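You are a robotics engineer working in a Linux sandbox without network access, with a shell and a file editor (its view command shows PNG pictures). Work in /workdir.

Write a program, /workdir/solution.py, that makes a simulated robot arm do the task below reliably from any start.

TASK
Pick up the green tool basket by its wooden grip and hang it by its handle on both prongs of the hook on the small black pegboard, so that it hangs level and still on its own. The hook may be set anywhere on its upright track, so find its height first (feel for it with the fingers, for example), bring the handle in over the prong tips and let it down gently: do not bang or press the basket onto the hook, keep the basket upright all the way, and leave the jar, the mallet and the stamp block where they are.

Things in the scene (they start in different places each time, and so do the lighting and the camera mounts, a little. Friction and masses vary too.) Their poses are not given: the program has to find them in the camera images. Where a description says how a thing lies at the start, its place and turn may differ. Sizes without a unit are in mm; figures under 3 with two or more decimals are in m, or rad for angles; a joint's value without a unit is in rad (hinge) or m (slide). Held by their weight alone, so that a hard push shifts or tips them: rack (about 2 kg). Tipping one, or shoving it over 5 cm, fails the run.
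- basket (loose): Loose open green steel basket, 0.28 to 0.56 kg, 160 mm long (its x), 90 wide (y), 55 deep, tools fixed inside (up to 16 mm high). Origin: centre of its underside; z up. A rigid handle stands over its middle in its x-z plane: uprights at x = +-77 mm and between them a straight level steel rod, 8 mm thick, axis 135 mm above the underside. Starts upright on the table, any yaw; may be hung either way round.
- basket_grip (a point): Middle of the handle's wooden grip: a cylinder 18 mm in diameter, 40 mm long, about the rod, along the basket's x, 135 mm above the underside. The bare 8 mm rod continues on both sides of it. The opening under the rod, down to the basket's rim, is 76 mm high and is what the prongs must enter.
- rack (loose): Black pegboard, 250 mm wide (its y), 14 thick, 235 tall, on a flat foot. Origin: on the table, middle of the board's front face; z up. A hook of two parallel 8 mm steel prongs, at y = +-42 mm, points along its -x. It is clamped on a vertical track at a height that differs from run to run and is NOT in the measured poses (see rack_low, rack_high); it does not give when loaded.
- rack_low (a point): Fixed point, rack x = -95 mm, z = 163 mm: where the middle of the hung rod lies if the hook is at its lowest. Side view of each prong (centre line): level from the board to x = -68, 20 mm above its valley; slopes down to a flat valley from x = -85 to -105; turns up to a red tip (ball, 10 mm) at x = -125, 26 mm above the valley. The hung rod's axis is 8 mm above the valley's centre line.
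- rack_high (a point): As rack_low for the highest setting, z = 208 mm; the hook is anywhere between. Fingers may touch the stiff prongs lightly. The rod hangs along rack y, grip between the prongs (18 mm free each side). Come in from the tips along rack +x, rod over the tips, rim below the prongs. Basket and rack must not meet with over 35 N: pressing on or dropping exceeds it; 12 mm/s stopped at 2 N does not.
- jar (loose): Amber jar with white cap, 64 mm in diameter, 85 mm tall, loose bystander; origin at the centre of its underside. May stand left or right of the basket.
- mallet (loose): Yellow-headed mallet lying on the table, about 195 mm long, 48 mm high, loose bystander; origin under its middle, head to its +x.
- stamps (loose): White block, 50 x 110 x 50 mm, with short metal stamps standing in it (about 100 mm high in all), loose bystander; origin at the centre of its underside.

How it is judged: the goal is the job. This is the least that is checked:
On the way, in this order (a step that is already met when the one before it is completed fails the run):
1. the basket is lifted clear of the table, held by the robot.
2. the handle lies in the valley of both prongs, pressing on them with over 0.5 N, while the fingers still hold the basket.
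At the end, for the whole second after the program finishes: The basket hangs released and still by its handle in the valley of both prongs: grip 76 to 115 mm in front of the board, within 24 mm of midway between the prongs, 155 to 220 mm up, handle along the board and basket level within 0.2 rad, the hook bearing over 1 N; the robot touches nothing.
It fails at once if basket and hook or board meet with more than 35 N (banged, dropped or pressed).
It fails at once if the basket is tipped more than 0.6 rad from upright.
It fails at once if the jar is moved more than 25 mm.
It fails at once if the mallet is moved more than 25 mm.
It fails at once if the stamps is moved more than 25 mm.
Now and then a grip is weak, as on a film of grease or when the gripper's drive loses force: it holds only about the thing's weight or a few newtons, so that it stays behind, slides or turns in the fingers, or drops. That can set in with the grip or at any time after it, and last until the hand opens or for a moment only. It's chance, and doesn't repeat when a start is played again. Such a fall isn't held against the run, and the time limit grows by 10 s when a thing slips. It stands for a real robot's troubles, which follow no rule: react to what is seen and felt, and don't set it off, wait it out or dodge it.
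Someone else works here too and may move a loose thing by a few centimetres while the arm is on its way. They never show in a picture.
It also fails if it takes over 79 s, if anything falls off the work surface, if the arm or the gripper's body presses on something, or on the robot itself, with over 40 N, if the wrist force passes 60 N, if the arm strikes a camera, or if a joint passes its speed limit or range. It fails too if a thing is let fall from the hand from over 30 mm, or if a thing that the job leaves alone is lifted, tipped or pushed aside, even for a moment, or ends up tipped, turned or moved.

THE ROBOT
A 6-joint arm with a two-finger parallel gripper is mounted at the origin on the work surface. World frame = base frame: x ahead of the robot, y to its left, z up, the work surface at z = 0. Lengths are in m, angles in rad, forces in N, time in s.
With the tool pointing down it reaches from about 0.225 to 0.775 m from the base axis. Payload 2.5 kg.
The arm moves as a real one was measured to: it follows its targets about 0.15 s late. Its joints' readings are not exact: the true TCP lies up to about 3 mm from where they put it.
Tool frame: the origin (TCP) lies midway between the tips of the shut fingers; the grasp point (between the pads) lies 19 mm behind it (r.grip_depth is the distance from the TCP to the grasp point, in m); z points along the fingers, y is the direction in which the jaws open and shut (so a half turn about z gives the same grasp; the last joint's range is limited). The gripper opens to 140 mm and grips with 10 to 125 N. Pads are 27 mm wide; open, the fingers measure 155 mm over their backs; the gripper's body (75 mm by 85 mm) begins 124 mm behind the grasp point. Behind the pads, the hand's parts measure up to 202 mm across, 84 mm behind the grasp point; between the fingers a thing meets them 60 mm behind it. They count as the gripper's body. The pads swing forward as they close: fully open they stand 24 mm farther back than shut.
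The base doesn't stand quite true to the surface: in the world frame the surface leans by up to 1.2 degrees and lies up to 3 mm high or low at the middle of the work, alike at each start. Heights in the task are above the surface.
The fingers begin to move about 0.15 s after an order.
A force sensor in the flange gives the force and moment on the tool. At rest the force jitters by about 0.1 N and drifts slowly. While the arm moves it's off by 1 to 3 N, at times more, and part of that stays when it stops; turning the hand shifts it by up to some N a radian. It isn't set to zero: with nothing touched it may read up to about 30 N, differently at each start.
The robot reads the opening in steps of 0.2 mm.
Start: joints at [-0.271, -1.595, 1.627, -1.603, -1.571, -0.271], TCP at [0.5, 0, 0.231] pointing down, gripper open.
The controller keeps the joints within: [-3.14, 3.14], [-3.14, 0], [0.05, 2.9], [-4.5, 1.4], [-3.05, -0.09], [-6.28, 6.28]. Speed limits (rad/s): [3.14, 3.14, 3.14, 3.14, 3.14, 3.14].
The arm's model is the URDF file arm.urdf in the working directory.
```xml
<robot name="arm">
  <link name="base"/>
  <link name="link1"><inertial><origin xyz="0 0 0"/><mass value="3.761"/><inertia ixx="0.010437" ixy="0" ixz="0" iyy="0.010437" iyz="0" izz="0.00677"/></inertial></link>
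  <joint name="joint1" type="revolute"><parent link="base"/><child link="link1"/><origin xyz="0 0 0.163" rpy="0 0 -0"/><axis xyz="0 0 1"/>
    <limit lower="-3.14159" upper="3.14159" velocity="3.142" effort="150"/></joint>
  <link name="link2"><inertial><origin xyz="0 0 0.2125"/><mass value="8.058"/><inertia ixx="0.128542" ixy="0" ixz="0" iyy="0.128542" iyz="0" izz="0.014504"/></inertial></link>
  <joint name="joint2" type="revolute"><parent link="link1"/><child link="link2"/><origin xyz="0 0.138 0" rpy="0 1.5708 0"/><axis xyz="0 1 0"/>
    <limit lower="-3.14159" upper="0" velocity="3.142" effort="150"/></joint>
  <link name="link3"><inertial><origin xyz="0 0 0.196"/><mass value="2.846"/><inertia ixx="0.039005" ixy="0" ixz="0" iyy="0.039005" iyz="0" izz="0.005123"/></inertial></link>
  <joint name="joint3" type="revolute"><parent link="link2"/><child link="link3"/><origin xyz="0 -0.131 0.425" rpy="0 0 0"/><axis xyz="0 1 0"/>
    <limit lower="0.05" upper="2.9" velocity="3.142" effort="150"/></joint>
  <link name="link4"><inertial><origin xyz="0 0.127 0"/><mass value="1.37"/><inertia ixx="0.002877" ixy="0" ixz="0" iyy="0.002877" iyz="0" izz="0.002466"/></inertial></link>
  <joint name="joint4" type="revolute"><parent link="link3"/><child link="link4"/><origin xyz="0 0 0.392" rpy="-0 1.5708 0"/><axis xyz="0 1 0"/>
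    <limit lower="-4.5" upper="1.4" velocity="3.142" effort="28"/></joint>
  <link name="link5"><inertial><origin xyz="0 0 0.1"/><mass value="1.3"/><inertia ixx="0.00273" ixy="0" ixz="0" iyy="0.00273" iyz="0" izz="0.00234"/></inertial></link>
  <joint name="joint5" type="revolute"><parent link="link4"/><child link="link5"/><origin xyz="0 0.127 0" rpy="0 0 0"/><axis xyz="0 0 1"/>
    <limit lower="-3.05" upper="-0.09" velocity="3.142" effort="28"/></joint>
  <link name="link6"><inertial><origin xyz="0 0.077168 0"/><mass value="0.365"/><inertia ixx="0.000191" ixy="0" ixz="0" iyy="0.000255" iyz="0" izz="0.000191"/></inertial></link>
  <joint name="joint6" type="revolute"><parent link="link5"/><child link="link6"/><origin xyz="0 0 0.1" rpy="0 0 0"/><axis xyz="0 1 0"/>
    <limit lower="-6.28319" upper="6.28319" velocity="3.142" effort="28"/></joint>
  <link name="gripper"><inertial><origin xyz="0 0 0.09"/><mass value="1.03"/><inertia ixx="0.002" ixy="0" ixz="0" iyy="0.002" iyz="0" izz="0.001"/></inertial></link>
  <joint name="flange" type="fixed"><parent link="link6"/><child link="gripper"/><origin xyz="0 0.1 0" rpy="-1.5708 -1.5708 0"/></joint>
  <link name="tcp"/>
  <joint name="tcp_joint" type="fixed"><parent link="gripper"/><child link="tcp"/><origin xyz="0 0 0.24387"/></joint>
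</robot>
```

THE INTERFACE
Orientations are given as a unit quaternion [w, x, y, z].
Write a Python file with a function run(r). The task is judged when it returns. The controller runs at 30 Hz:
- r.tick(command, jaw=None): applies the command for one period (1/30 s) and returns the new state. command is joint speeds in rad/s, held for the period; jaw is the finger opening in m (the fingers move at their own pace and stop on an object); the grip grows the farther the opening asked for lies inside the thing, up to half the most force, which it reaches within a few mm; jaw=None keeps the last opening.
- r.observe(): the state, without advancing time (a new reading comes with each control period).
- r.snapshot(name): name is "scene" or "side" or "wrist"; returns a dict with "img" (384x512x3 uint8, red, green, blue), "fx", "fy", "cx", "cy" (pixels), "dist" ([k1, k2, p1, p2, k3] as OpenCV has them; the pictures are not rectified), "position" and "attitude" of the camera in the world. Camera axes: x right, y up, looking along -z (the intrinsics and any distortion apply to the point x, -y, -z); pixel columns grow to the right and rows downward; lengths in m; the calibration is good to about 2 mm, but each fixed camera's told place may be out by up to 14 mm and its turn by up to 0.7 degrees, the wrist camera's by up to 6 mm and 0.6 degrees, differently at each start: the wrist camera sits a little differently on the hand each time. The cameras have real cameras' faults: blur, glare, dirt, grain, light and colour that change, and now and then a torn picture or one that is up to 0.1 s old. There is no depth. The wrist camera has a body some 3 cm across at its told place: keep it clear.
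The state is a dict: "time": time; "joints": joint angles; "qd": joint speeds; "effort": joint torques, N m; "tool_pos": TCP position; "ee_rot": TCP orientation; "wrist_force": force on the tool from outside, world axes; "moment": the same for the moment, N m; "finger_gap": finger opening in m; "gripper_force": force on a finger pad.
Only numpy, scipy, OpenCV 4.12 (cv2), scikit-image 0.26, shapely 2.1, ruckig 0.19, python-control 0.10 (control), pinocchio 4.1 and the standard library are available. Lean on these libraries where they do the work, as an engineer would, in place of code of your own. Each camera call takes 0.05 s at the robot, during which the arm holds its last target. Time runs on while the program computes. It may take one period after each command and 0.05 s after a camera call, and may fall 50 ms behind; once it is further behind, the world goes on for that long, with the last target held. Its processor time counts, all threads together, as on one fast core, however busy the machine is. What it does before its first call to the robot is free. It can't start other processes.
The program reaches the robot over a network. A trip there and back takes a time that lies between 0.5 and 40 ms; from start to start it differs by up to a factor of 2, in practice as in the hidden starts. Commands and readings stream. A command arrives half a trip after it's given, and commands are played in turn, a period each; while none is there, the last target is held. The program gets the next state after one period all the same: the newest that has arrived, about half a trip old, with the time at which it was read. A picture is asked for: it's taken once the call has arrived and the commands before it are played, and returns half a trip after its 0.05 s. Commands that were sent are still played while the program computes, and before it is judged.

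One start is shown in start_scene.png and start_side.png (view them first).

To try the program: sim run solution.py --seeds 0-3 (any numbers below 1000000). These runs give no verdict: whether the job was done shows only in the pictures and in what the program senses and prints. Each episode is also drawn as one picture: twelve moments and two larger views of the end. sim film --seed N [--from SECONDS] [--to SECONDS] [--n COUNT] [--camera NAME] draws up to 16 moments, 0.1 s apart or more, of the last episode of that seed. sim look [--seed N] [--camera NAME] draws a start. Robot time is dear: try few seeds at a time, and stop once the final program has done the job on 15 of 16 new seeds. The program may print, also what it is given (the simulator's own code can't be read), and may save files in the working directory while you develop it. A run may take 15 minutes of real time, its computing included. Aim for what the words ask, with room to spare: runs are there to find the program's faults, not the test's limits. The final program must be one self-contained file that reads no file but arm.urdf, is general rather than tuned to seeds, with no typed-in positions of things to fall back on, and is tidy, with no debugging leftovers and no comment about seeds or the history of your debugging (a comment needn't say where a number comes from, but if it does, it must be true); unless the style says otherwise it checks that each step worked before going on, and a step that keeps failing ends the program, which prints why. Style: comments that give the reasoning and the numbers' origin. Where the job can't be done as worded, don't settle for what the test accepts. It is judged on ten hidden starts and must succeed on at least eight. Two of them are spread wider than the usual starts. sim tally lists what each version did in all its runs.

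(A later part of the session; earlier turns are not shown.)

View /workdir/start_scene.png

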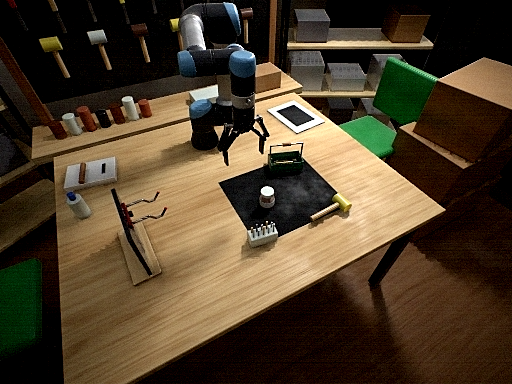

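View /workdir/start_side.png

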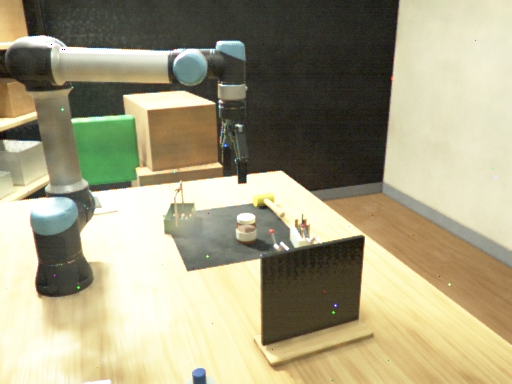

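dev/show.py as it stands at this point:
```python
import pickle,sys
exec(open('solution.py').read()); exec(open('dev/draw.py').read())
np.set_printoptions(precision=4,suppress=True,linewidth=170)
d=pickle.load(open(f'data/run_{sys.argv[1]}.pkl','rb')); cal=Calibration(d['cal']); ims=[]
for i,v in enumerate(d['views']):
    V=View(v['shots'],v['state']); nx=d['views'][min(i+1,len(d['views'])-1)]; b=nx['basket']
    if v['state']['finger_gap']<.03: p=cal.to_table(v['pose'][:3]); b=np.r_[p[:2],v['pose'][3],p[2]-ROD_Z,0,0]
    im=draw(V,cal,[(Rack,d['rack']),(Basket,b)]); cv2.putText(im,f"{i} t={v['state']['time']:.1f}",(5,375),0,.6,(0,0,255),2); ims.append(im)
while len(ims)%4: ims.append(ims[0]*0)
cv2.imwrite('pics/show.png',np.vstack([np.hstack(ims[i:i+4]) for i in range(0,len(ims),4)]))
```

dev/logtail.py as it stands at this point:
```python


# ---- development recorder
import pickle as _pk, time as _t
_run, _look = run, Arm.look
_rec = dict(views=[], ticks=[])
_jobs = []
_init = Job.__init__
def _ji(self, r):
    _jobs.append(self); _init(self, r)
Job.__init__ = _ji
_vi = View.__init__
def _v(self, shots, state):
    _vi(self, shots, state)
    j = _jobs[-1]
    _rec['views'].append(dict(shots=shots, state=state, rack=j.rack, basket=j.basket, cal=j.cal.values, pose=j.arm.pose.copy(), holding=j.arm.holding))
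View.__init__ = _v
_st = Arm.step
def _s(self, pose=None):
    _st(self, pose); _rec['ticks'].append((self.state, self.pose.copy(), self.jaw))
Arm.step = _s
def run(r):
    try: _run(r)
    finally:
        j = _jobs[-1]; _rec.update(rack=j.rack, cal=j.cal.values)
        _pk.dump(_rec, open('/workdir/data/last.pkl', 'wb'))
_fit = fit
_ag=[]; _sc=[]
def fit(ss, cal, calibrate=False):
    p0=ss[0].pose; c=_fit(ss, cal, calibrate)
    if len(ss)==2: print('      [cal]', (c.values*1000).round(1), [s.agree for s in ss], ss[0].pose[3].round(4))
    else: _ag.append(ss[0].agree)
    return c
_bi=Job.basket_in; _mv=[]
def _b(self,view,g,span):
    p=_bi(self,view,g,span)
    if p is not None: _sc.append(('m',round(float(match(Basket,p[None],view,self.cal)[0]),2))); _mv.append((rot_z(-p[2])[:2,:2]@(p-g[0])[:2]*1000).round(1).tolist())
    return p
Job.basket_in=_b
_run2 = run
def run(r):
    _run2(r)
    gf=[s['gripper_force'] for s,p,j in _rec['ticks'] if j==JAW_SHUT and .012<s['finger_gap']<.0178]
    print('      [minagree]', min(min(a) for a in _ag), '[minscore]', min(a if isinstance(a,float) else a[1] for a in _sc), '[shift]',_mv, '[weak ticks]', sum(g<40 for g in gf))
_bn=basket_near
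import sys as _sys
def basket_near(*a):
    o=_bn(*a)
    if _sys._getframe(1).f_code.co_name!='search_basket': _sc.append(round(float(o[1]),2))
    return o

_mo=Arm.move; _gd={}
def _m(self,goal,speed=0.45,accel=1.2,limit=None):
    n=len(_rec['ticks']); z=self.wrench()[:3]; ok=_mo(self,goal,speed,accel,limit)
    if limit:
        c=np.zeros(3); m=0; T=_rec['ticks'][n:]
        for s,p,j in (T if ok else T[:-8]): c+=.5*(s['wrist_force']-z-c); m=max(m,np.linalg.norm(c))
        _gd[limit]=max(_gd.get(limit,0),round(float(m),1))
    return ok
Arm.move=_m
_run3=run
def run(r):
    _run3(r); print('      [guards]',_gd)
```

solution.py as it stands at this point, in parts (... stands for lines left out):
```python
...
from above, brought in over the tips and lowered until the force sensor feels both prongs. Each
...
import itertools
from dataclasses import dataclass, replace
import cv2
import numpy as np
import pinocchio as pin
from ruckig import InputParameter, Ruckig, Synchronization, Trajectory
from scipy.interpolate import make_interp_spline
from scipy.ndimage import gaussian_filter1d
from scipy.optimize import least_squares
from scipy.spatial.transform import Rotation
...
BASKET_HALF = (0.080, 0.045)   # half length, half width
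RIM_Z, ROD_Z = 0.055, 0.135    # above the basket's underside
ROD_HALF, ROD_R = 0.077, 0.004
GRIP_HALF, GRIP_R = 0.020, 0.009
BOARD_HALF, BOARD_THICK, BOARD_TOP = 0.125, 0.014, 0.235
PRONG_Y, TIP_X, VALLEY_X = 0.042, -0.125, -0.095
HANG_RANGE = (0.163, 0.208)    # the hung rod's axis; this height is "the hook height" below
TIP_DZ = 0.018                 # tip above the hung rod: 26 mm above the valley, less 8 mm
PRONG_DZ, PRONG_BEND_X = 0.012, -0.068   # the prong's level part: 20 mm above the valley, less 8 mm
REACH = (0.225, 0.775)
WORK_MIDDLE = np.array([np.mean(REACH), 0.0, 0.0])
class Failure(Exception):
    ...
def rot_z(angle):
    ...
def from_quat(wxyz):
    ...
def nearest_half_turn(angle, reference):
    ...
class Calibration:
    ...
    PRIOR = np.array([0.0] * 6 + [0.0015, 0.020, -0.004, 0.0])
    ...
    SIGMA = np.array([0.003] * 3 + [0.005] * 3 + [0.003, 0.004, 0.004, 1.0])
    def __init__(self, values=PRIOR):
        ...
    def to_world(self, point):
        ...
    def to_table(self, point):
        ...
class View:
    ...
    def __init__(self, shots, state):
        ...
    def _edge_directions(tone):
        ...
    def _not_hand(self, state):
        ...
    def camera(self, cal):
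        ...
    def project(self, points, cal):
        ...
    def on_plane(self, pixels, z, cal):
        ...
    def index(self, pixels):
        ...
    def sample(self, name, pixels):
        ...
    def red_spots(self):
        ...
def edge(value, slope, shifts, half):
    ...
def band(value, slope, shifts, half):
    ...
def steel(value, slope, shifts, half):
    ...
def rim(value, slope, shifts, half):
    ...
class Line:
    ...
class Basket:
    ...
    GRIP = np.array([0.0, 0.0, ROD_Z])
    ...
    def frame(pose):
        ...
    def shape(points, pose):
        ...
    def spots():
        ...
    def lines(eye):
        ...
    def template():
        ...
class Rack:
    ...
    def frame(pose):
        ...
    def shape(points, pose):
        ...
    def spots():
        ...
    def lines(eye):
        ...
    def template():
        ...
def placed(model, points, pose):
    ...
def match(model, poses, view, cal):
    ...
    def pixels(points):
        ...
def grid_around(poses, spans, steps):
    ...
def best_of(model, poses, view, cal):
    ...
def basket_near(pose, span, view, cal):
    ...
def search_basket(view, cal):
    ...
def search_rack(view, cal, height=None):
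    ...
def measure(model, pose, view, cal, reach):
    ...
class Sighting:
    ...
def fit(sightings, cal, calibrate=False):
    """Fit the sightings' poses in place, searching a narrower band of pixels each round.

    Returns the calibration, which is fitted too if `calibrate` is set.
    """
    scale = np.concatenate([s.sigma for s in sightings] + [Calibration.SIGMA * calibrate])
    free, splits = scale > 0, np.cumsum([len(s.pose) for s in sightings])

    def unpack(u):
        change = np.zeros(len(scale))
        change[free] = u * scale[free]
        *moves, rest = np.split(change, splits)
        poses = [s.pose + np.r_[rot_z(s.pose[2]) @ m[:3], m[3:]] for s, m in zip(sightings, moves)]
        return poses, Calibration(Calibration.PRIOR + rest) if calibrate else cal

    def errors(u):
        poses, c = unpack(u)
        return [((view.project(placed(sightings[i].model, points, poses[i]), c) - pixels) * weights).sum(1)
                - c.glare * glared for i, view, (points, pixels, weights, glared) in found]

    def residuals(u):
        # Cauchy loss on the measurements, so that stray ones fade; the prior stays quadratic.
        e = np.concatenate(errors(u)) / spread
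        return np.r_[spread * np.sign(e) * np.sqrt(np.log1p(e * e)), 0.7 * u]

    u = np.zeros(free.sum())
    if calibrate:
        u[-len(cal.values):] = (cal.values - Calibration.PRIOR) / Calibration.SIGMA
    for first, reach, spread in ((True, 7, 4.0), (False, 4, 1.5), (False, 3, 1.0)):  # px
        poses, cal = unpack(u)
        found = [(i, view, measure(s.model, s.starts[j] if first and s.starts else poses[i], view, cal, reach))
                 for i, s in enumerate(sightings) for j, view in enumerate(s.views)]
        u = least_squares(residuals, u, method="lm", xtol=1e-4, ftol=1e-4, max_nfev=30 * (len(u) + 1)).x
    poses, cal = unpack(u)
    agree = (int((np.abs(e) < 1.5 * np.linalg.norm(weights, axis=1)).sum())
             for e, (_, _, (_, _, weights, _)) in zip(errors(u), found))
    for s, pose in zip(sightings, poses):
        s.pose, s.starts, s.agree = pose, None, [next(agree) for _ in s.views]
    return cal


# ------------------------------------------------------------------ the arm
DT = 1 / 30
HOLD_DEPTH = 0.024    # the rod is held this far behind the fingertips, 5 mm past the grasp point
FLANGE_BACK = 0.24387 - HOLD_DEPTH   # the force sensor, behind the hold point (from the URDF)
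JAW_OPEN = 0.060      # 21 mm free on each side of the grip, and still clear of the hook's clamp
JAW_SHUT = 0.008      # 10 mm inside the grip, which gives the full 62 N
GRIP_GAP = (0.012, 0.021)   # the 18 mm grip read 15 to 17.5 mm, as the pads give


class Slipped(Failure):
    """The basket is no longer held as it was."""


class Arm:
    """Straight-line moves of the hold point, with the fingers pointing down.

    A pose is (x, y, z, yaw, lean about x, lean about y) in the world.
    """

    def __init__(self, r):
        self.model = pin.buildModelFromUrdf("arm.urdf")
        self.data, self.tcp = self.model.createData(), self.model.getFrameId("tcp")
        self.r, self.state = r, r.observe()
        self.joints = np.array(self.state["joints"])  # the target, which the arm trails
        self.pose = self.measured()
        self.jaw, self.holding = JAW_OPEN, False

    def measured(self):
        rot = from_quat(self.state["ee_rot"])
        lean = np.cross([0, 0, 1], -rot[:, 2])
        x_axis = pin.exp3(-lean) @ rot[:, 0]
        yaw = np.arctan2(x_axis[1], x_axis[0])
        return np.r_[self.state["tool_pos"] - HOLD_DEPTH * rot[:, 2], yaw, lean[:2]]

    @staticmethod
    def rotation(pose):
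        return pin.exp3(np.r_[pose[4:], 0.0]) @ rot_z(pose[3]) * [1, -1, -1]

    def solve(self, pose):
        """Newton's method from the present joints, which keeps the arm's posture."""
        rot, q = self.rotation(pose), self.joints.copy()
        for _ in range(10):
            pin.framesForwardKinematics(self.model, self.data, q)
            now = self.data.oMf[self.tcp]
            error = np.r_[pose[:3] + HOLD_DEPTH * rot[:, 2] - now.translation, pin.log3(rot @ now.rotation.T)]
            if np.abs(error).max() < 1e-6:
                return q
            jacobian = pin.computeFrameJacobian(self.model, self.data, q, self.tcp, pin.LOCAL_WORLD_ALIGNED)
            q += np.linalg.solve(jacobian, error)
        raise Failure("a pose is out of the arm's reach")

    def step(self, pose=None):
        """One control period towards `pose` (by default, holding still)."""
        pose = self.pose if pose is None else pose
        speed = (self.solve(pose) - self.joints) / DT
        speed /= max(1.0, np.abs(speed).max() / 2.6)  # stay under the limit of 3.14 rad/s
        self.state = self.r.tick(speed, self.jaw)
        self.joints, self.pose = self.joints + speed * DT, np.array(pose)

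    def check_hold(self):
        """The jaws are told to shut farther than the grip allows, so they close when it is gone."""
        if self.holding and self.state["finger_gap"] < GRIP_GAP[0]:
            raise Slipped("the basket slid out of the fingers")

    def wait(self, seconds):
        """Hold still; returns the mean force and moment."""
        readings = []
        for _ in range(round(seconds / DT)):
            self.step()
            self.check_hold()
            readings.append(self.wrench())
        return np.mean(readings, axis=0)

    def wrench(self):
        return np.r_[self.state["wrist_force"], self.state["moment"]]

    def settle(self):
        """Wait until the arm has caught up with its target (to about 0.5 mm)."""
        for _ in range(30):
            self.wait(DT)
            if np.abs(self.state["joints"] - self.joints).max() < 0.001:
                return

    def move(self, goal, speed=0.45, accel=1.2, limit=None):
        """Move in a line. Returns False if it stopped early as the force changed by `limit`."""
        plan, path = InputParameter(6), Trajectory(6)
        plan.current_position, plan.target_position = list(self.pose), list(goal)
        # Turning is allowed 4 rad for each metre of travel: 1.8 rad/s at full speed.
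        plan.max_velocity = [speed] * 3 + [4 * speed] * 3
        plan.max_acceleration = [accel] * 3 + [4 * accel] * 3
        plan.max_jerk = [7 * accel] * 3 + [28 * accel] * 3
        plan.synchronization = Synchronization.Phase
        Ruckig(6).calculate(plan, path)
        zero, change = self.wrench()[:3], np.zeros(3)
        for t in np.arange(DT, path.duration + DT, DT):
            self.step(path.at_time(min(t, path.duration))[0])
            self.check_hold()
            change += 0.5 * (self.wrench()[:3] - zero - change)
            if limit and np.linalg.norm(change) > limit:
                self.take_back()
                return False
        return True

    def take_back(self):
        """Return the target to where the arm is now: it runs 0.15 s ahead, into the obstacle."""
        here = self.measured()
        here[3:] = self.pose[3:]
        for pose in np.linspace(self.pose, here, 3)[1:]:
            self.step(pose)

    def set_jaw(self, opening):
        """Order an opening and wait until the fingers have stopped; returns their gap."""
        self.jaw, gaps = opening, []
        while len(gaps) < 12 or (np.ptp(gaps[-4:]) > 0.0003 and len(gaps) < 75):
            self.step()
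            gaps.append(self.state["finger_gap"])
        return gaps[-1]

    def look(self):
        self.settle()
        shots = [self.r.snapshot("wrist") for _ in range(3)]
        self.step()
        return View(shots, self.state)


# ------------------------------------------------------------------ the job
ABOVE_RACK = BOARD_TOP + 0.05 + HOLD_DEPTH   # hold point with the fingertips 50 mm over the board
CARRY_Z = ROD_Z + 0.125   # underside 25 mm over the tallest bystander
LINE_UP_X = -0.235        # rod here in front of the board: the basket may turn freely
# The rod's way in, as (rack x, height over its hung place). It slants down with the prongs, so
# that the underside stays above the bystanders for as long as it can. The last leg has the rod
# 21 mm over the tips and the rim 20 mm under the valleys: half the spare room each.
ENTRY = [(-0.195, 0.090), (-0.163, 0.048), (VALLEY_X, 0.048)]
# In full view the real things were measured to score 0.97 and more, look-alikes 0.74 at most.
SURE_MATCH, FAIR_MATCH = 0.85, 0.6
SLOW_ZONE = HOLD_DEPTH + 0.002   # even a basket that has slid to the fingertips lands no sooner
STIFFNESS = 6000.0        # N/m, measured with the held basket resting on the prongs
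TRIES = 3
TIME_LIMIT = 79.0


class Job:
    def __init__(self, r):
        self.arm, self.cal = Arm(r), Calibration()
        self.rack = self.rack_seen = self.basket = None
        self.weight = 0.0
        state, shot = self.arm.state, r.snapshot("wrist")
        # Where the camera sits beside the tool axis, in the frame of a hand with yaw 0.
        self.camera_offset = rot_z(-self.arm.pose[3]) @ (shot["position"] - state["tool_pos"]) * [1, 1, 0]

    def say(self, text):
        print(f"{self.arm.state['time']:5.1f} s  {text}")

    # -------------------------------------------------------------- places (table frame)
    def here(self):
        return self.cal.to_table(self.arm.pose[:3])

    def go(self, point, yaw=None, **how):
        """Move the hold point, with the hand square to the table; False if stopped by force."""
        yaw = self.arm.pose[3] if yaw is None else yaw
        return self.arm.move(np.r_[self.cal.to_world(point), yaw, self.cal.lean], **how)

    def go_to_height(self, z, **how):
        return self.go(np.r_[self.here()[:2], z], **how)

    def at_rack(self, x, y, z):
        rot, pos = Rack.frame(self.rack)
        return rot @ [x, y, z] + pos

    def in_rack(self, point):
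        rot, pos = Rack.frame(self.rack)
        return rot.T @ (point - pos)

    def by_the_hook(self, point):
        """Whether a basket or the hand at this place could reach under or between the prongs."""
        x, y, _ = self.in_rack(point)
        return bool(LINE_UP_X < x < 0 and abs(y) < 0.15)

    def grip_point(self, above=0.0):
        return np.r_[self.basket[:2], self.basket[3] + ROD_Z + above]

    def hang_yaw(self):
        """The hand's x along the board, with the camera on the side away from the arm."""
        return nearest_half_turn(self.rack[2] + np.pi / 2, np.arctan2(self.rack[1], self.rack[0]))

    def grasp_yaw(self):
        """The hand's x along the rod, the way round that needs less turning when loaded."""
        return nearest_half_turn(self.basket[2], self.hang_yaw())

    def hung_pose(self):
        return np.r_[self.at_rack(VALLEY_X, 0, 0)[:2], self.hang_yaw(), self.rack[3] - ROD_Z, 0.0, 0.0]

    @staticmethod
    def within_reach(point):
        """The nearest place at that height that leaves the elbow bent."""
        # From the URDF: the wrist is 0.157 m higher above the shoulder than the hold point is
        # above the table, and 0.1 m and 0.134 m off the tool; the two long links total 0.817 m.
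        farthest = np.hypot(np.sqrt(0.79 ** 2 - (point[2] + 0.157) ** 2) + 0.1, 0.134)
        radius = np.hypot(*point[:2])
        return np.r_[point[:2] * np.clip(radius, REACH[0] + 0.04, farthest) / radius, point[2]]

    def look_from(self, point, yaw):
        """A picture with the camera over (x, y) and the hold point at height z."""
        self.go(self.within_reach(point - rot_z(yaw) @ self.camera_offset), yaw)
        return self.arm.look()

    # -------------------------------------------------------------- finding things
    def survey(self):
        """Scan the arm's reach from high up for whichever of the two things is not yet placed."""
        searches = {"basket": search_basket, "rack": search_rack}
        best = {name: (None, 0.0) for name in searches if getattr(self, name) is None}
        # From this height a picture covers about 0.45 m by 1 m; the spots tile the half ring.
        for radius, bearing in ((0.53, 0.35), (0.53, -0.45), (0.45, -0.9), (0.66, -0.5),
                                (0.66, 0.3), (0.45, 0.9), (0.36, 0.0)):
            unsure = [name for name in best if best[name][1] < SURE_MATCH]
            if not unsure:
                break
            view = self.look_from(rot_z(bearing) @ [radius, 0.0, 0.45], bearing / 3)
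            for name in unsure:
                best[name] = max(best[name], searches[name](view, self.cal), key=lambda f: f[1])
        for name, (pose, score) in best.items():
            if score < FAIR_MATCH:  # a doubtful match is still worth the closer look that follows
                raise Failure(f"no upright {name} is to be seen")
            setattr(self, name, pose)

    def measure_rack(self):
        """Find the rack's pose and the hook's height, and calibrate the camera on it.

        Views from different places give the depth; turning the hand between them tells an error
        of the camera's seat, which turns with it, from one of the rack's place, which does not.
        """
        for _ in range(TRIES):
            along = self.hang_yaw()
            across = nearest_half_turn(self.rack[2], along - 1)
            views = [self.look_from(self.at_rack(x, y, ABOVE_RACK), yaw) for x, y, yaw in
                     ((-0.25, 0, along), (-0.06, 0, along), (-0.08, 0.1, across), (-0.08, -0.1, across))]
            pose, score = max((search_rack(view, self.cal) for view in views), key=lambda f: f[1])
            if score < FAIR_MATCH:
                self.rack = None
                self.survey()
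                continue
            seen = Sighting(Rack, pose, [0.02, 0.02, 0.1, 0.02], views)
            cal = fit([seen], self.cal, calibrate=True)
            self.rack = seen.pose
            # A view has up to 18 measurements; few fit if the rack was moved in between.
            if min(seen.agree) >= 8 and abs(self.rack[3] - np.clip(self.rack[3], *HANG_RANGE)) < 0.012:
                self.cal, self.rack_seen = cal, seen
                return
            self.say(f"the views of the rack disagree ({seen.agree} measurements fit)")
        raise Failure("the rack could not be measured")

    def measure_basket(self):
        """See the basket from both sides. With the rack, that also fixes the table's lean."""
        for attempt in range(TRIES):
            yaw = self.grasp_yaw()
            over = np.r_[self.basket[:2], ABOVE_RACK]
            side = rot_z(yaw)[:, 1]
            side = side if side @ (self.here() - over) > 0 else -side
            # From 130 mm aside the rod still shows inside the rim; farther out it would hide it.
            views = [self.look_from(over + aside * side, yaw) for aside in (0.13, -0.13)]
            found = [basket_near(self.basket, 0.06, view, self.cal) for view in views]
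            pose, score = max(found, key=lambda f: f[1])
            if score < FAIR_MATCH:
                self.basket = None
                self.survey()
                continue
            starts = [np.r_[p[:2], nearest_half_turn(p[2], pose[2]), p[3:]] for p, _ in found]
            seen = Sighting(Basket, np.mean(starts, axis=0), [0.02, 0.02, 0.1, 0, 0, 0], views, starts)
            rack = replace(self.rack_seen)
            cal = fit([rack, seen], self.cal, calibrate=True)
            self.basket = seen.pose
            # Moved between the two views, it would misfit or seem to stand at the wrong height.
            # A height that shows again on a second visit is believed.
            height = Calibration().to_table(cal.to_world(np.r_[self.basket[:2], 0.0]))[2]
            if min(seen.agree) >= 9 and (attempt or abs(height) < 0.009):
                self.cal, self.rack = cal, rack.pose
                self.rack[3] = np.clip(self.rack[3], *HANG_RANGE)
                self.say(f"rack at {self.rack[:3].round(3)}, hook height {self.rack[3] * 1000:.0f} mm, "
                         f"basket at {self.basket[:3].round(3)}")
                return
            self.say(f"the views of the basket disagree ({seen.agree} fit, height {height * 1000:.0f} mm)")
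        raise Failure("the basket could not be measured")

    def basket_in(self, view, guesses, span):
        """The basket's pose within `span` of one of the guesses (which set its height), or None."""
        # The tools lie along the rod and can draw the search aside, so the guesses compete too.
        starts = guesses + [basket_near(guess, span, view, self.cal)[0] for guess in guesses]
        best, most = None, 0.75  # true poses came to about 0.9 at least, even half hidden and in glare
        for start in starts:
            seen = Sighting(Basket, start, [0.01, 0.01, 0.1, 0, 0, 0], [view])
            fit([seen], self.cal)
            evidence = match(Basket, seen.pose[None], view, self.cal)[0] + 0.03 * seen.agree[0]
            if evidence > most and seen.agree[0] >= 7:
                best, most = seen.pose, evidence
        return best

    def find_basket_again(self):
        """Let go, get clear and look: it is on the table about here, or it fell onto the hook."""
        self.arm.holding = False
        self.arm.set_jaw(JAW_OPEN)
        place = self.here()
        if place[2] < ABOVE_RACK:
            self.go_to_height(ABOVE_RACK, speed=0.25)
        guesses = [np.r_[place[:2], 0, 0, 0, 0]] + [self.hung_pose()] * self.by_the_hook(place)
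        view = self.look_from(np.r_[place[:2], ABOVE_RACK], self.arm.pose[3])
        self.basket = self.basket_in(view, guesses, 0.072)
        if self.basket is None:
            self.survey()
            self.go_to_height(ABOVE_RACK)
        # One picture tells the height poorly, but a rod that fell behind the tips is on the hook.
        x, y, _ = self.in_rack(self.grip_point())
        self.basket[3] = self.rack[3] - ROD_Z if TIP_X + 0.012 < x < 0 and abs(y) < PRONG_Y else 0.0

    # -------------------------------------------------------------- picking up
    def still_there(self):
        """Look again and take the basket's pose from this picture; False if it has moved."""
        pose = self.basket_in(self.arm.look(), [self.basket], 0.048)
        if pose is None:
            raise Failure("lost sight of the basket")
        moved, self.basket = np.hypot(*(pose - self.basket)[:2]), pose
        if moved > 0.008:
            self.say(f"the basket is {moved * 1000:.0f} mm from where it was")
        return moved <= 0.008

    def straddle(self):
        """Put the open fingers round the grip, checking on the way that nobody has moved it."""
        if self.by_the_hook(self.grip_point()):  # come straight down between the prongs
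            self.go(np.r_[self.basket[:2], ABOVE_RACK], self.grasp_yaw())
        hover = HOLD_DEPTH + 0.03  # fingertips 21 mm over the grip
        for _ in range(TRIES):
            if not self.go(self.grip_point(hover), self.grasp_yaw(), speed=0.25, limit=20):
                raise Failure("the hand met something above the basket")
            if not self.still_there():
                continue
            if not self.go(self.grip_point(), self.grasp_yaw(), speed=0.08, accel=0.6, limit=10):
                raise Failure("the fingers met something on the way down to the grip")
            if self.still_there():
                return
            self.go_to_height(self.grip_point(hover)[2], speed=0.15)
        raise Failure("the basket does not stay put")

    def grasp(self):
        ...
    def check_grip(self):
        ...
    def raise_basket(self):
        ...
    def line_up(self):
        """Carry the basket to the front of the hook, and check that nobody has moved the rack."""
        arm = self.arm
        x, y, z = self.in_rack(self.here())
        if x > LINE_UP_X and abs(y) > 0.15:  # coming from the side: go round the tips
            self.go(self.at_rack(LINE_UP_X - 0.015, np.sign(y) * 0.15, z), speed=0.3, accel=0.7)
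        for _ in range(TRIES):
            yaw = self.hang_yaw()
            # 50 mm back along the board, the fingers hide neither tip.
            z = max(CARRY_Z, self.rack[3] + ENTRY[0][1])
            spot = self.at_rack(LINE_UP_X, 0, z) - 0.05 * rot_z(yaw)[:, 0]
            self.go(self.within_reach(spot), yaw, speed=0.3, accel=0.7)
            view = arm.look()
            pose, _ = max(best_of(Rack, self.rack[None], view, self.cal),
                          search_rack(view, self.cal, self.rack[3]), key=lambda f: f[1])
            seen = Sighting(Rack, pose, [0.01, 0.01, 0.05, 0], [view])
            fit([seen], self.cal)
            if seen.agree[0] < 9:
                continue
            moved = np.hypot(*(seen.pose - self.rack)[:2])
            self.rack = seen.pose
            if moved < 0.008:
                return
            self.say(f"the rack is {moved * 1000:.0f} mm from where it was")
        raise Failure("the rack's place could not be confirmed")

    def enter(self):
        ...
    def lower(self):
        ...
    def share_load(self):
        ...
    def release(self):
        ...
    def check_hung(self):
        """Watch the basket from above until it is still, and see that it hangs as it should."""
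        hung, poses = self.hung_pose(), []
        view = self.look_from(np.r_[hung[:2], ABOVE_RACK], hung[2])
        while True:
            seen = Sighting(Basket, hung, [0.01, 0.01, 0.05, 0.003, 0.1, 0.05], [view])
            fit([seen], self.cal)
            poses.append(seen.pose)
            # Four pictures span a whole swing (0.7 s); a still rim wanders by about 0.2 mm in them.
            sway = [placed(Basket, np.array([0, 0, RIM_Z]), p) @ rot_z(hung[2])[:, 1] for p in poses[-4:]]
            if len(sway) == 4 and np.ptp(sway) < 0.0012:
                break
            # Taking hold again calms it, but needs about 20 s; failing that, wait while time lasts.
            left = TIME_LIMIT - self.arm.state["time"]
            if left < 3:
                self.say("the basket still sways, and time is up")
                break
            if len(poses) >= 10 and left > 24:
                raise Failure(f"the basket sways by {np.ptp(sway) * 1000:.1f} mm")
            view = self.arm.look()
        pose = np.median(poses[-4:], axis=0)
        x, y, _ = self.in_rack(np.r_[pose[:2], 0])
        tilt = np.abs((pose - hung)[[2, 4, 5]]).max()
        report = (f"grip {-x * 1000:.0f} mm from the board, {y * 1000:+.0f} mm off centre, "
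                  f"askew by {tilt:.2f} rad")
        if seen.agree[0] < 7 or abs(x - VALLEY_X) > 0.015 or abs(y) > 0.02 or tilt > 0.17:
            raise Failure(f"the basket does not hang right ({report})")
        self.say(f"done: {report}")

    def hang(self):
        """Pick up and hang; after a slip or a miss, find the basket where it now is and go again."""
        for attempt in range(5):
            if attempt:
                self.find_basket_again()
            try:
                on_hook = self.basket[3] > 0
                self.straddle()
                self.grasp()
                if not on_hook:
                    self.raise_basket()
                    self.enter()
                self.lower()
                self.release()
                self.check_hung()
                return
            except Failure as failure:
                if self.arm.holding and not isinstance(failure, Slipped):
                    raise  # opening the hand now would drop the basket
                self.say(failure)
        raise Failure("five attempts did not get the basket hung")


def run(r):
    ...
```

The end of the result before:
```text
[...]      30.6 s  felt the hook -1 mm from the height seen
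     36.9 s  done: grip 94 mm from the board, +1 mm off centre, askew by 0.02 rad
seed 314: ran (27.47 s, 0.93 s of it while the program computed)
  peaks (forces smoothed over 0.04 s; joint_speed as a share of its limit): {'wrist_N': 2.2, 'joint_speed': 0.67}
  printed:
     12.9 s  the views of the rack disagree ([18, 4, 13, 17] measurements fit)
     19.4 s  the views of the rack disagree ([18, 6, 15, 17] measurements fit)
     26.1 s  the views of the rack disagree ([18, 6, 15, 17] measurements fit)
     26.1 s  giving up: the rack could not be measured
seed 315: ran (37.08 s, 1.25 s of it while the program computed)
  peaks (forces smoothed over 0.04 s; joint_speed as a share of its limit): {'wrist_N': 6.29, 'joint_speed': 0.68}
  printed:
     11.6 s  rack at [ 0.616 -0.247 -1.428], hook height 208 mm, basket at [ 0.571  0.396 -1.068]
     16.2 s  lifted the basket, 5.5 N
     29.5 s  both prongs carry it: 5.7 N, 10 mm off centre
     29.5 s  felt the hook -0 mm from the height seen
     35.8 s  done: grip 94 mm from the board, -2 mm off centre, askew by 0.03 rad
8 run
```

```bash
cd /workdir; cp solution.py dev/v_15of16.py; sed -i "s/min(a if isinstance(a,float) else a\[1\] for a in _sc)/min([a if isinstance(a,float) else a[1] for a in _sc]+[9])/" dev/logtail.py
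cat > dev/part.py <<'E'

def _stop(self): raise Failure("survey only")
Job.measure_basket=_stop
_ms=Job.measure_rack
TRIES=1
E
cat solution.py dev/logtail.py dev/part.py > dev/partial.py; for s in 314 305; do sim run dev/partial.py --seeds $s | head -8; mv data/last.pkl data/part_$s.pkl; done
python3 - <<'E'
import pickle
exec(open('solution.py').read()); exec(open('dev/draw.py').read())
np.set_printoptions(precision=3,suppress=True); ims=[]
for s in (314,305):
    d=pickle.load(open(f'data/part_{s}.pkl','rb')); cal=Calibration(d['cal'])
    for w in d['views']:
        v=View(w['shots'],w['state']); r=search_rack(v,cal); b=search_basket(v,cal) if w['pose'][2]>.4 else (None,0)
        print(s,w['pose'][:3],r,b)
        ims.append(draw(v,cal,[(Rack,d['rack']),(Basket,b[0])]))
while len(ims)%4: ims.append(ims[0]*0)
cv2.imwrite('pics/show.png',np.vstack([np.hstack(ims[i:i+4]) for i in range(0,len(ims),4)]))
E
```

View /workdir/pics/show.png

```text
seed 314: ran (14.27 s, 0.7 s of it while the program computed)
  peaks (forces smoothed over 0.04 s; joint_speed as a share of its limit): {'wrist_N': 2.2, 'joint_speed': 0.67}
  printed:
     12.9 s  the views of the rack disagree ([18, 4, 13, 17] measurements fit)
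     12.9 s  giving up: the rack could not be measured
          [minagree] 4 [minscore] 9 [shift] [] [weak ticks] 0
          [guards] {}
seed 314 drawn, picture: /workdir/pics/film_67_314.png
seed 305: ran (19.42 s, 0.6 s of it while the program computed)
  peaks (forces smoothed over 0.04 s; joint_speed as a share of its limit): {'wrist_N': 2.2, 'joint_speed': 0.72}; upsets: ['basket was moved 32 mm at 0.5 s']
  printed:
     18.0 s  giving up: survey only
          [minagree] 16 [minscore] 9 [shift] [] [weak ticks] 0
          [guards] {}
seed 305 drawn, picture: /workdir/pics/film_68_305.png
1 run
314 [0.423 0.143 0.454] (array([ 0.611, -0.349, -1.581,  0.182]), np.float32(0.5990993)) (array([ 0.515, -0.009,  0.06 ,  0.   ,  0.   ,  0.   ]), np.float32(1.0605586))
314 [ 0.397 -0.249  0.446] (array([ 0.599, -0.215, -4.686,  0.229]), np.float32(0.37618166)) (array([ 0.523, -0.009,  0.03 ,  0.   ,  0.   ,  0.   ]), np.float32(0.6548775))
314 [ 0.199 -0.359  0.443] (array([ 0.335, -0.785, -1.588,  0.143]), np.float32(0.4016764)) (array([ 0.523, -0.011,  0.03 ,  0.   ,  0.   ,  0.   ]), np.float32(0.81315327))
314 [ 0.499 -0.333  0.445] (array([ 0.619, -0.356, -1.536,  0.172]), np.float32(0.85310787)) (array([ 0.521, -0.011,  0.03 ,  0.   ,  0.   ,  0.   ]), np.float32(0.80656964))
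314 [ 0.534 -0.136  0.308] (array([ 0.614, -0.356, -1.547,  0.174]), np.float32(0.99783385)) (None, 0)
314 [ 0.541 -0.326  0.304] (array([ 0.643, -0.46 ,  1.551,  0.174]), np.float32(0.36314964)) (None, 0)
314 [ 0.692 -0.204  0.307] (array([ 0.613, -0.232, -4.758,  0.144]), np.float32(0.38031483)) (None, 0)
314 [ 0.492 -0.211  0.306] (array([ 0.617, -0.36 , -1.544,  0.175]), np.float32(1.0619777)) (None, 0)
305 [0.423 0.143 0.454] (array([ 0.568,  0.424, -1.574,  0.218]), np.float32(0.39214283)) (array([0.501, 0.085, 0.101, 0.   , 0.   , 0.   ]), np.float32(1.234171))
305 [ 0.397 -0.249  0.446] (array([ 0.443, -0.276, -1.56 ,  0.165]), np.float32(0.84267783)) (array([0.501, 0.083, 0.101, 0.   , 0.   , 0.   ]), np.float32(1.1335385))
305 [ 0.199 -0.359  0.443] (array([ 0.442, -0.273, -1.554,  0.166]), np.float32(0.72793406)) (array([0.501, 0.081, 0.101, 0.   , 0.   , 0.   ]), np.float32(1.1720184))
305 [ 0.499 -0.333  0.445] (array([0.572, 0.083, 0.746, 0.187]), np.float32(0.403754)) (array([0.501, 0.083, 0.071, 0.   , 0.   , 0.   ]), np.float32(1.1566718))
305 [0.555 0.158 0.455] (array([ 0.747,  0.461, -1.585,  0.179]), np.float32(0.3942805)) (array([0.501, 0.085, 0.101, 0.   , 0.   , 0.   ]), np.float32(1.0375957))
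305 [0.211 0.301 0.456] (array([0.36 , 0.753, 1.568, 0.189]), np.float32(0.4563654)) (array([0.499, 0.085, 0.101, 0.   , 0.   , 0.   ]), np.float32(1.0926008))
305 [ 0.282 -0.03   0.45 ] (array([ 0.445, -0.274, -1.536,  0.168]), np.float32(0.91850096)) (array([0.503, 0.081, 0.101, 0.   , 0.   , 0.   ]), np.float32(1.4256302))
305 [ 0.361 -0.057  0.309] (array([ 0.443, -0.276, -1.563,  0.169]), np.float32(0.91180027)) (None, 0)
305 [ 0.365 -0.247  0.305] (array([ 0.444, -0.275, -1.544,  0.169]), np.float32(0.8531734)) (None, 0)
305 [ 0.518 -0.126  0.308] (array([ 0.444, -0.276, -1.542,  0.167]), np.float32(1.1017057)) (None, 0)
305 [ 0.318 -0.131  0.307] (array([ 0.441, -0.275, -1.541,  0.166]), np.float32(1.026514)) (None, 0)
```

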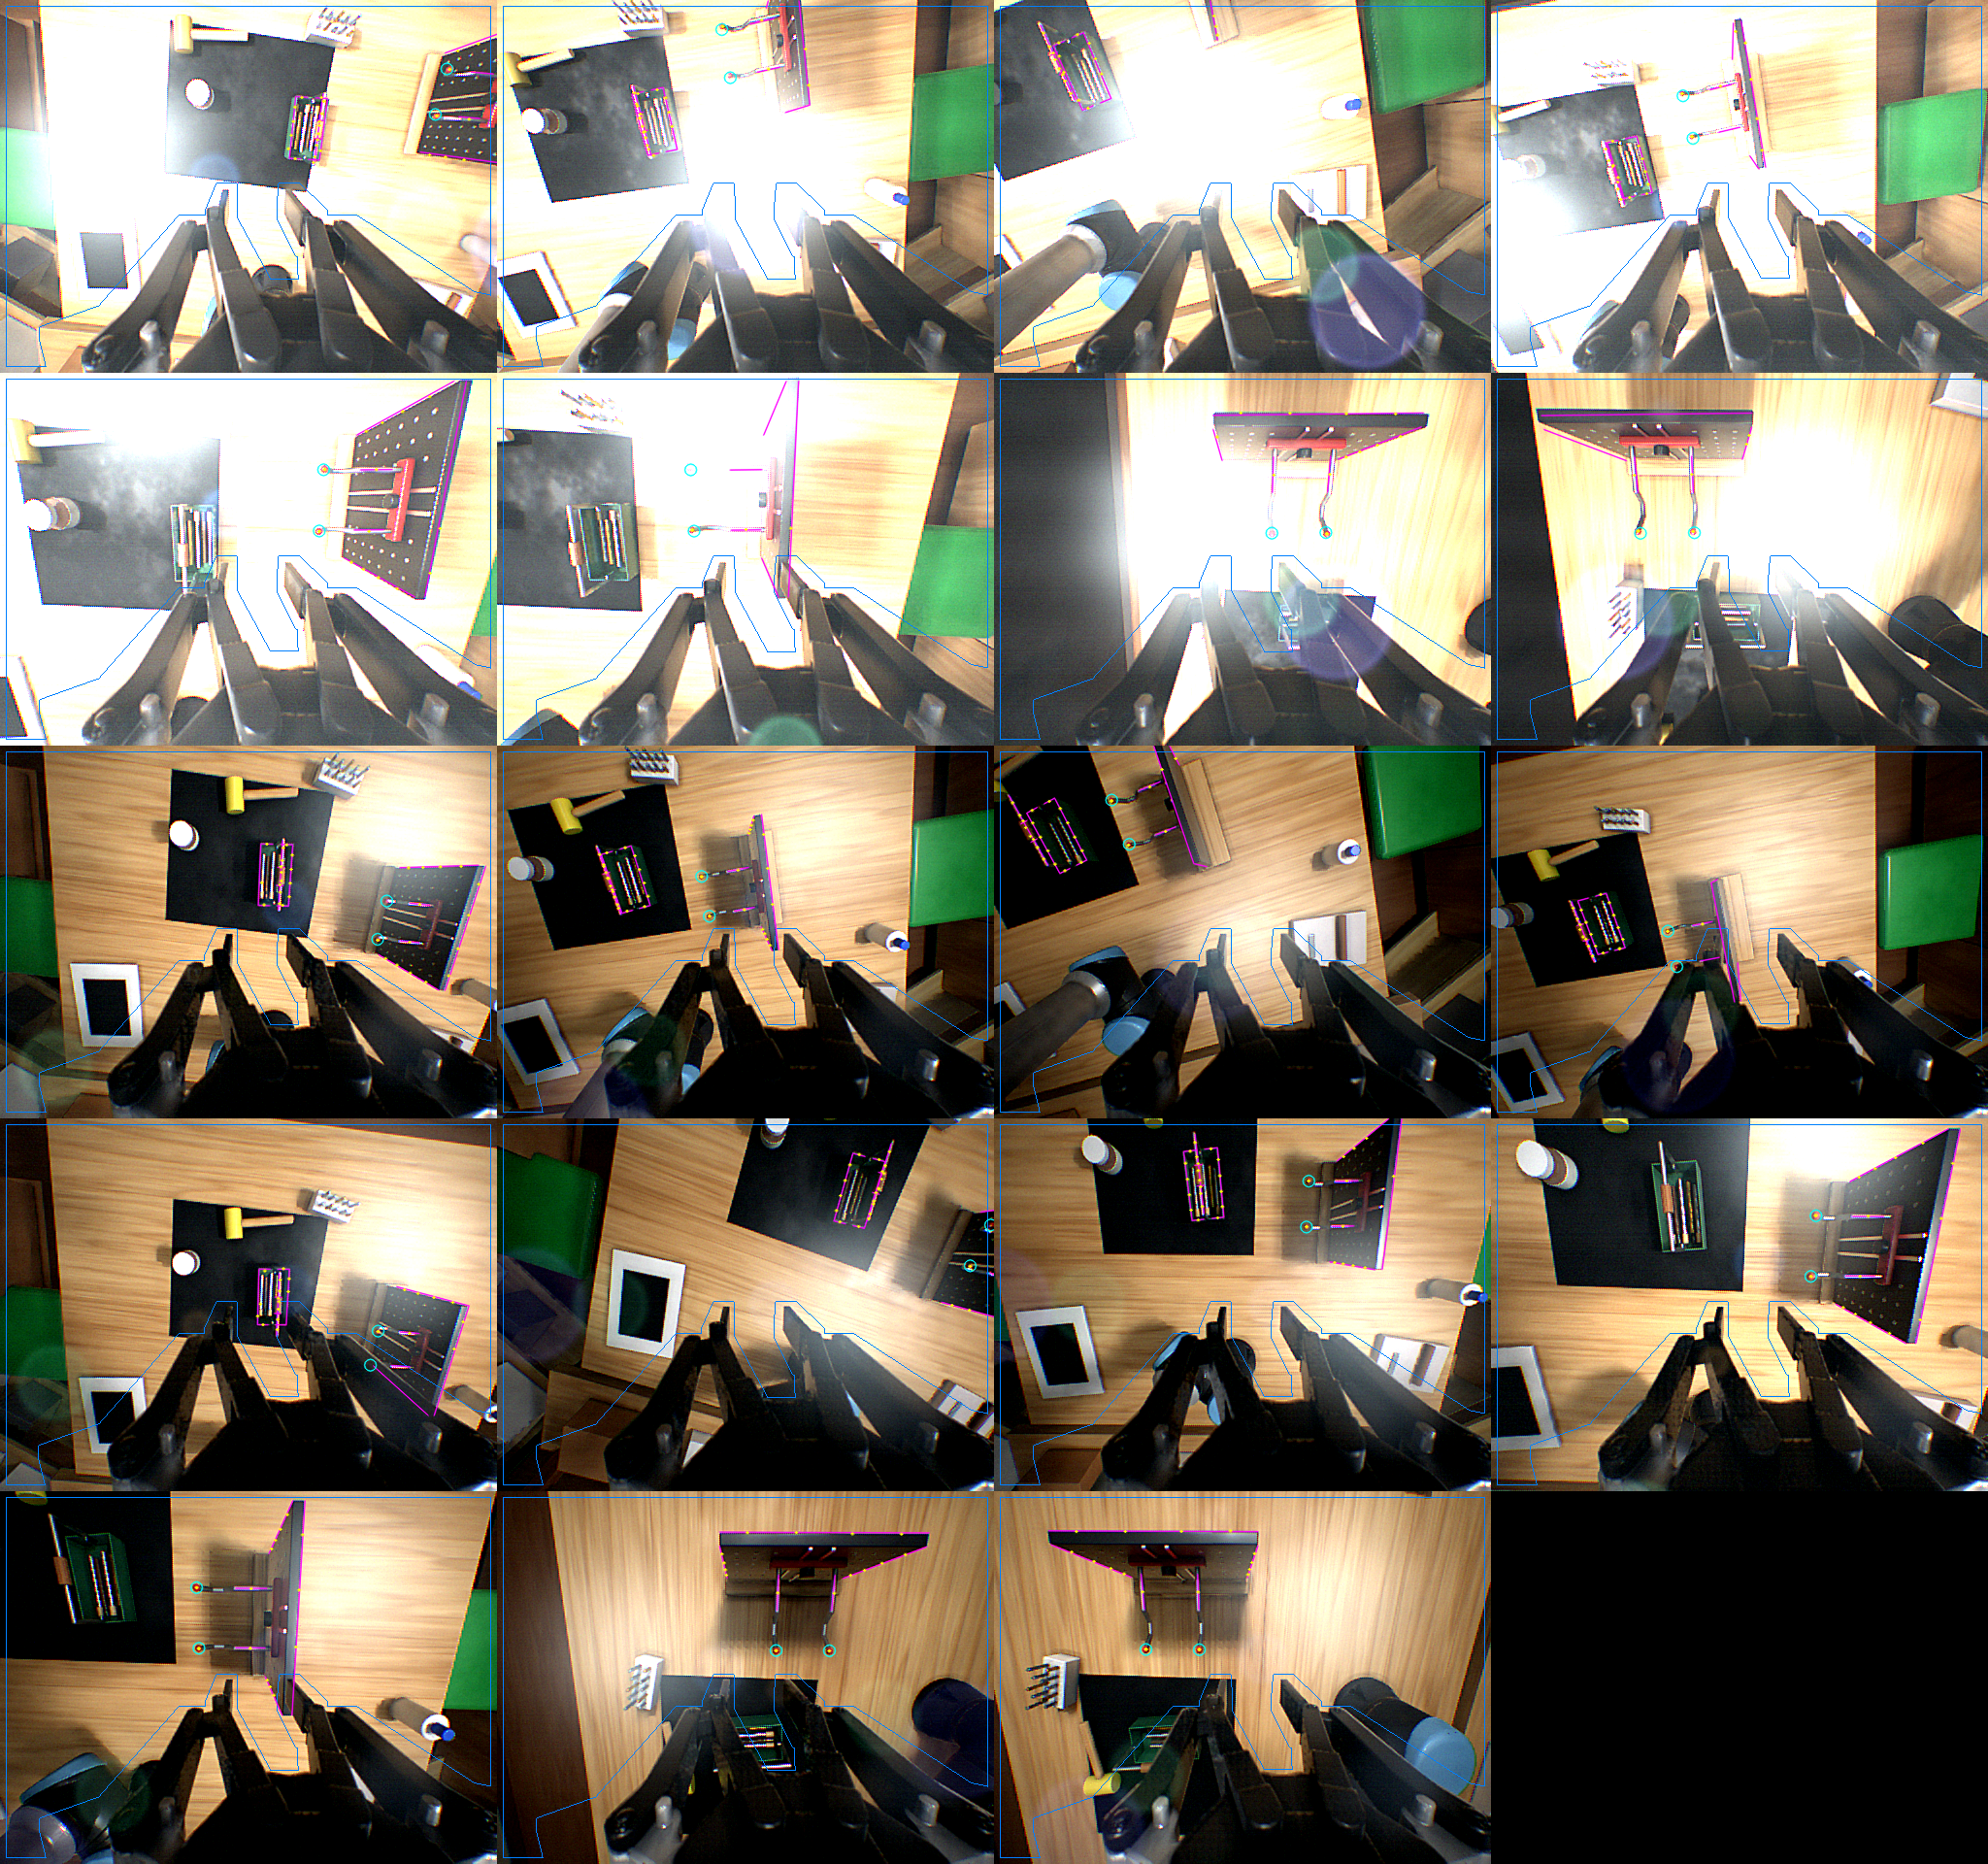

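```bash
cd /workdir; python3 - <<'E'
def rep(a,b):
    global s
    assert s.count(a)==1,a
    s=s.replace(a,b)
s=open('dev/task.py').read()
rep("SURE_MATCH, FAIR_MATCH = 0.85, 0.6","SURE_MATCH, FAIR_MATCH = 0.8, 0.6")
rep("# In full view the real things were measured to score 0.97 and more, look-alikes 0.74 at most.","# In clear view the real things were measured to score about 1, look-alikes 0.74 at most.")
rep('''            # A view has up to 18 measurements; few fit if the rack was moved in between.
            if min(seen.agree) >= 8 and abs(self.rack[3] - np.clip(self.rack[3], *HANG_RANGE)) < 0.012:''','''            # A view has up to 18 measurements; few fit if the rack was moved in between. Glare
            # may white out one view, and the other three are enough.
            if sorted(seen.agree)[1] >= 9 and abs(self.rack[3] - np.clip(self.rack[3], *HANG_RANGE)) < 0.012:''')
rep('''        for _ in range(TRIES):
            along = self.hang_yaw()''','''        for z in ABOVE_RACK + 0.04 * np.arange(TRIES):  # a new place shifts any glare
            along = self.hang_yaw()''')
rep("self.look_from(self.at_rack(x, y, ABOVE_RACK), yaw) for x, y, yaw in","self.look_from(self.at_rack(x, y, z), yaw) for x, y, yaw in")
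rep('''        for attempt in range(TRIES):
            yaw = self.grasp_yaw()''','''        # From 130 mm aside the rod still shows inside the rim; farther out it would hide it. Later
        # tries keep to one side, in case glare spoils the view from the other.
        for attempt, asides in enumerate(((0.13, -0.13), (0.13, 0.0), (0.0, -0.13))):
            yaw = self.grasp_yaw()''')
rep('''            side = rot_z(yaw)[:, 1]
            side = side if side @ (self.here() - over) > 0 else -side
            # From 130 mm aside the rod still shows inside the rim; farther out it would hide it.
            views = [self.look_from(over + aside * side, yaw) for aside in (0.13, -0.13)]''','''            side = rot_z(yaw)[:, 1]
            side = side if side[:2] @ (self.rack - self.basket[:4])[:2] > 0 else -side  # nearer one first
            views = [self.look_from(over + aside * side, yaw) for aside in asides]''')
rep("side[:2] @ (self.rack - self.basket[:4])[:2] > 0","side[:2] @ (self.rack[:2] - over[:2]) > 0")
rep('''    def still_there(self):
        """Look again and take the basket's pose from this picture; False if it has moved."""
        pose = self.basket_in(self.arm.look(), [self.basket], 0.048)
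        if pose is None:
''','''    def still_there(self, must_see):
        """Look again and take the basket's pose from this picture; False if it has moved."""
        pose = self.basket_in(self.arm.look(), [self.basket], 0.048)
        if pose is None and not must_see:
            self.say("the close picture is unclear; going by the one before")
            return True
        if pose is None:
''')
rep('''    def straddle(self):
        """Put the open fingers round the grip, checking on the way that nobody has moved it."""
''','''    def straddle(self, must_see):
        """Put the open fingers round the grip, checking on the way that nobody has moved it.

        Without `must_see` it goes on even if glare hides the basket from close by: the force limit
        on the way down and the fingers' gap on closing still catch a miss.
        """
''')
rep("if not self.still_there():","if not self.still_there(must_see):")
rep("if self.still_there():","if self.still_there(must_see=False):")
rep("self.straddle()","self.straddle(must_see=attempt == 0)")
rep('''        for _ in range(TRIES):
            yaw = self.hang_yaw()
            # 50 mm back along the board, the fingers hide neither tip.
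''','''        # 50 mm back along the board, the fingers hide neither tip; later places shift any glare.
        for out, back in ((0.0, 0.05), (0.06, 0.05), (0.0, 0.11), (0.06, 0.11)):
            yaw = self.hang_yaw()
''')
rep("self.at_rack(LINE_UP_X, 0, z) - 0.05 * rot_z(yaw)[:, 0]","self.at_rack(LINE_UP_X - out, 0, z) - back * rot_z(yaw)[:, 0]")
a=s.index("        hung, poses = self.hung_pose(), []"); b=s.index("            # Four pictures span")
s=s[:a]+'''        hung = self.hung_pose()

        def sight(view):
            seen = Sighting(Basket, hung, [0.01, 0.01, 0.05, 0.003, 0.1, 0.05], [view])
            fit([seen], self.cal)
            return seen

        for x in (VALLEY_X, VALLEY_X - 0.11, VALLEY_X + 0.06):  # a place that is free of glare
            seen = sight(self.look_from(self.at_rack(x, 0, ABOVE_RACK), hung[2]))
            if seen.agree[0] >= 12:  # of 20
                break
        else:
            self.say("the prongs were felt to take the basket, but no picture confirms how it hangs")
            return
        poses = [seen.pose]
        while True:
'''+s[b:]
rep("            view = self.arm.look()\n        pose = np.median","            poses.append(sight(self.arm.look()).pose)\n        pose = np.median")
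rep("if seen.agree[0] < 7 or abs(x - VALLEY_X)","if abs(x - VALLEY_X)")
open('dev/task.py','w').write(s)
E
cat dev/head.py dev/vision.py dev/task.py > solution.py; sed -n '/def check_hung/,/def hang/p' solution.py; for s in 314 214 0; do sim run solution.py --seeds $s; done
```

```text
    def check_hung(self):
        """Watch the basket from above until it is still, and see that it hangs as it should."""
        hung = self.hung_pose()

        def sight(view):
            seen = Sighting(Basket, hung, [0.01, 0.01, 0.05, 0.003, 0.1, 0.05], [view])
            fit([seen], self.cal)
            return seen

        for x in (VALLEY_X, VALLEY_X - 0.11, VALLEY_X + 0.06):  # a place that is free of glare
            seen = sight(self.look_from(self.at_rack(x, 0, ABOVE_RACK), hung[2]))
            if seen.agree[0] >= 12:  # of 20
                break
        else:
            self.say("the prongs were felt to take the basket, but no picture confirms how it hangs")
            return
        poses = [seen.pose]
        while True:
            # Four pictures span a whole swing (0.7 s); a still rim wanders by about 0.2 mm in them.
            sway = [placed(Basket, np.array([0, 0, RIM_Z]), p) @ rot_z(hung[2])[:, 1] for p in poses[-4:]]
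            if len(sway) == 4 and np.ptp(sway) < 0.0012:
                break
            # Taking hold again calms it, but needs about 20 s; failing that, wait while time lasts.
            left = TIME_LIMIT - self.arm.state["time"]
            if left < 3:
                self.say("the basket still sways, and time is up")
                break
            if len(poses) >= 10 and left > 24:
                raise Failure(f"the basket sways by {np.ptp(sway) * 1000:.1f} mm")
            poses.append(sight(self.arm.look()).pose)
        pose = np.median(poses[-4:], axis=0)
        x, y, _ = self.in_rack(np.r_[pose[:2], 0])
        tilt = np.abs((pose - hung)[[2, 4, 5]]).max()
        report = (f"grip {-x * 1000:.0f} mm from the board, {y * 1000:+.0f} mm off centre, "
                  f"askew by {tilt:.2f} rad")
        if abs(x - VALLEY_X) > 0.015 or abs(y) > 0.02 or tilt > 0.17:
            raise Failure(f"the basket does not hang right ({report})")
        self.say(f"done: {report}")

    def hang(self):
seed 314: ran (44.28 s, 1.52 s of it while the program computed)
  peaks (forces smoothed over 0.04 s; joint_speed as a share of its limit): {'wrist_N': 6.23, 'joint_speed': 0.67}; upsets: ['basket was moved 18 mm at 17.4 s']
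  printed:
     16.5 s  rack at [ 0.618 -0.355 -1.528], hook height 169 mm, basket at [ 0.514 -0.009  0.035]
     19.5 s  the basket is 13 mm from where it was
     24.0 s  lifted the basket, 6.3 N
     36.3 s  both prongs carry it: 5.7 N, 1 mm off centre
     36.3 s  felt the hook -1 mm from the height seen
     43.0 s  done: grip 96 mm from the board, +1 mm off centre, askew by 0.02 rad
seed 314 drawn, picture: /workdir/pics/film_69_314.png
1 run
seed 214: ran (39.64 s, 1.51 s of it while the program computed)
  peaks (forces smoothed over 0.04 s; joint_speed as a share of its limit): {'wrist_N': 6.1, 'joint_speed': 0.72}; upsets: ['basket was moved 24 mm at 13.8 s']
  printed:
     12.8 s  rack at [ 0.371 -0.361 -1.331], hook height 195 mm, basket at [ 0.439  0.189 -1.402]
     14.6 s  the basket is 28 mm from where it was
     18.6 s  lifted the basket, 5.2 N
     32.3 s  both prongs carry it: 5.4 N, 12 mm off centre
     32.3 s  felt the hook -9 mm from the height seen
     38.3 s  done: grip 94 mm from the board, +4 mm off centre, askew by 0.02 rad
seed 214 drawn, picture: /workdir/pics/film_70_214.png
1 run
seed 0: ran (36.63 s, 1.38 s of it while the program computed)
  peaks (forces smoothed over 0.04 s; joint_speed as a share of its limit): {'wrist_N': 5.82, 'joint_speed': 0.65}
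  printed:
     11.4 s  rack at [ 0.573 -0.321 -1.86 ], hook height 200 mm, basket at [0.683 0.183 1.588]
     16.2 s  lifted the basket, 5.4 N
     29.0 s  both prongs carry it: 5.6 N, 14 mm off centre
     29.0 s  felt the hook +1 mm from the height seen
     35.3 s  done: grip 96 mm from the board, +3 mm off centre, askew by 0.01 rad
seed 0 drawn, picture: /workdir/pics/film_71_0.png
1 run
```

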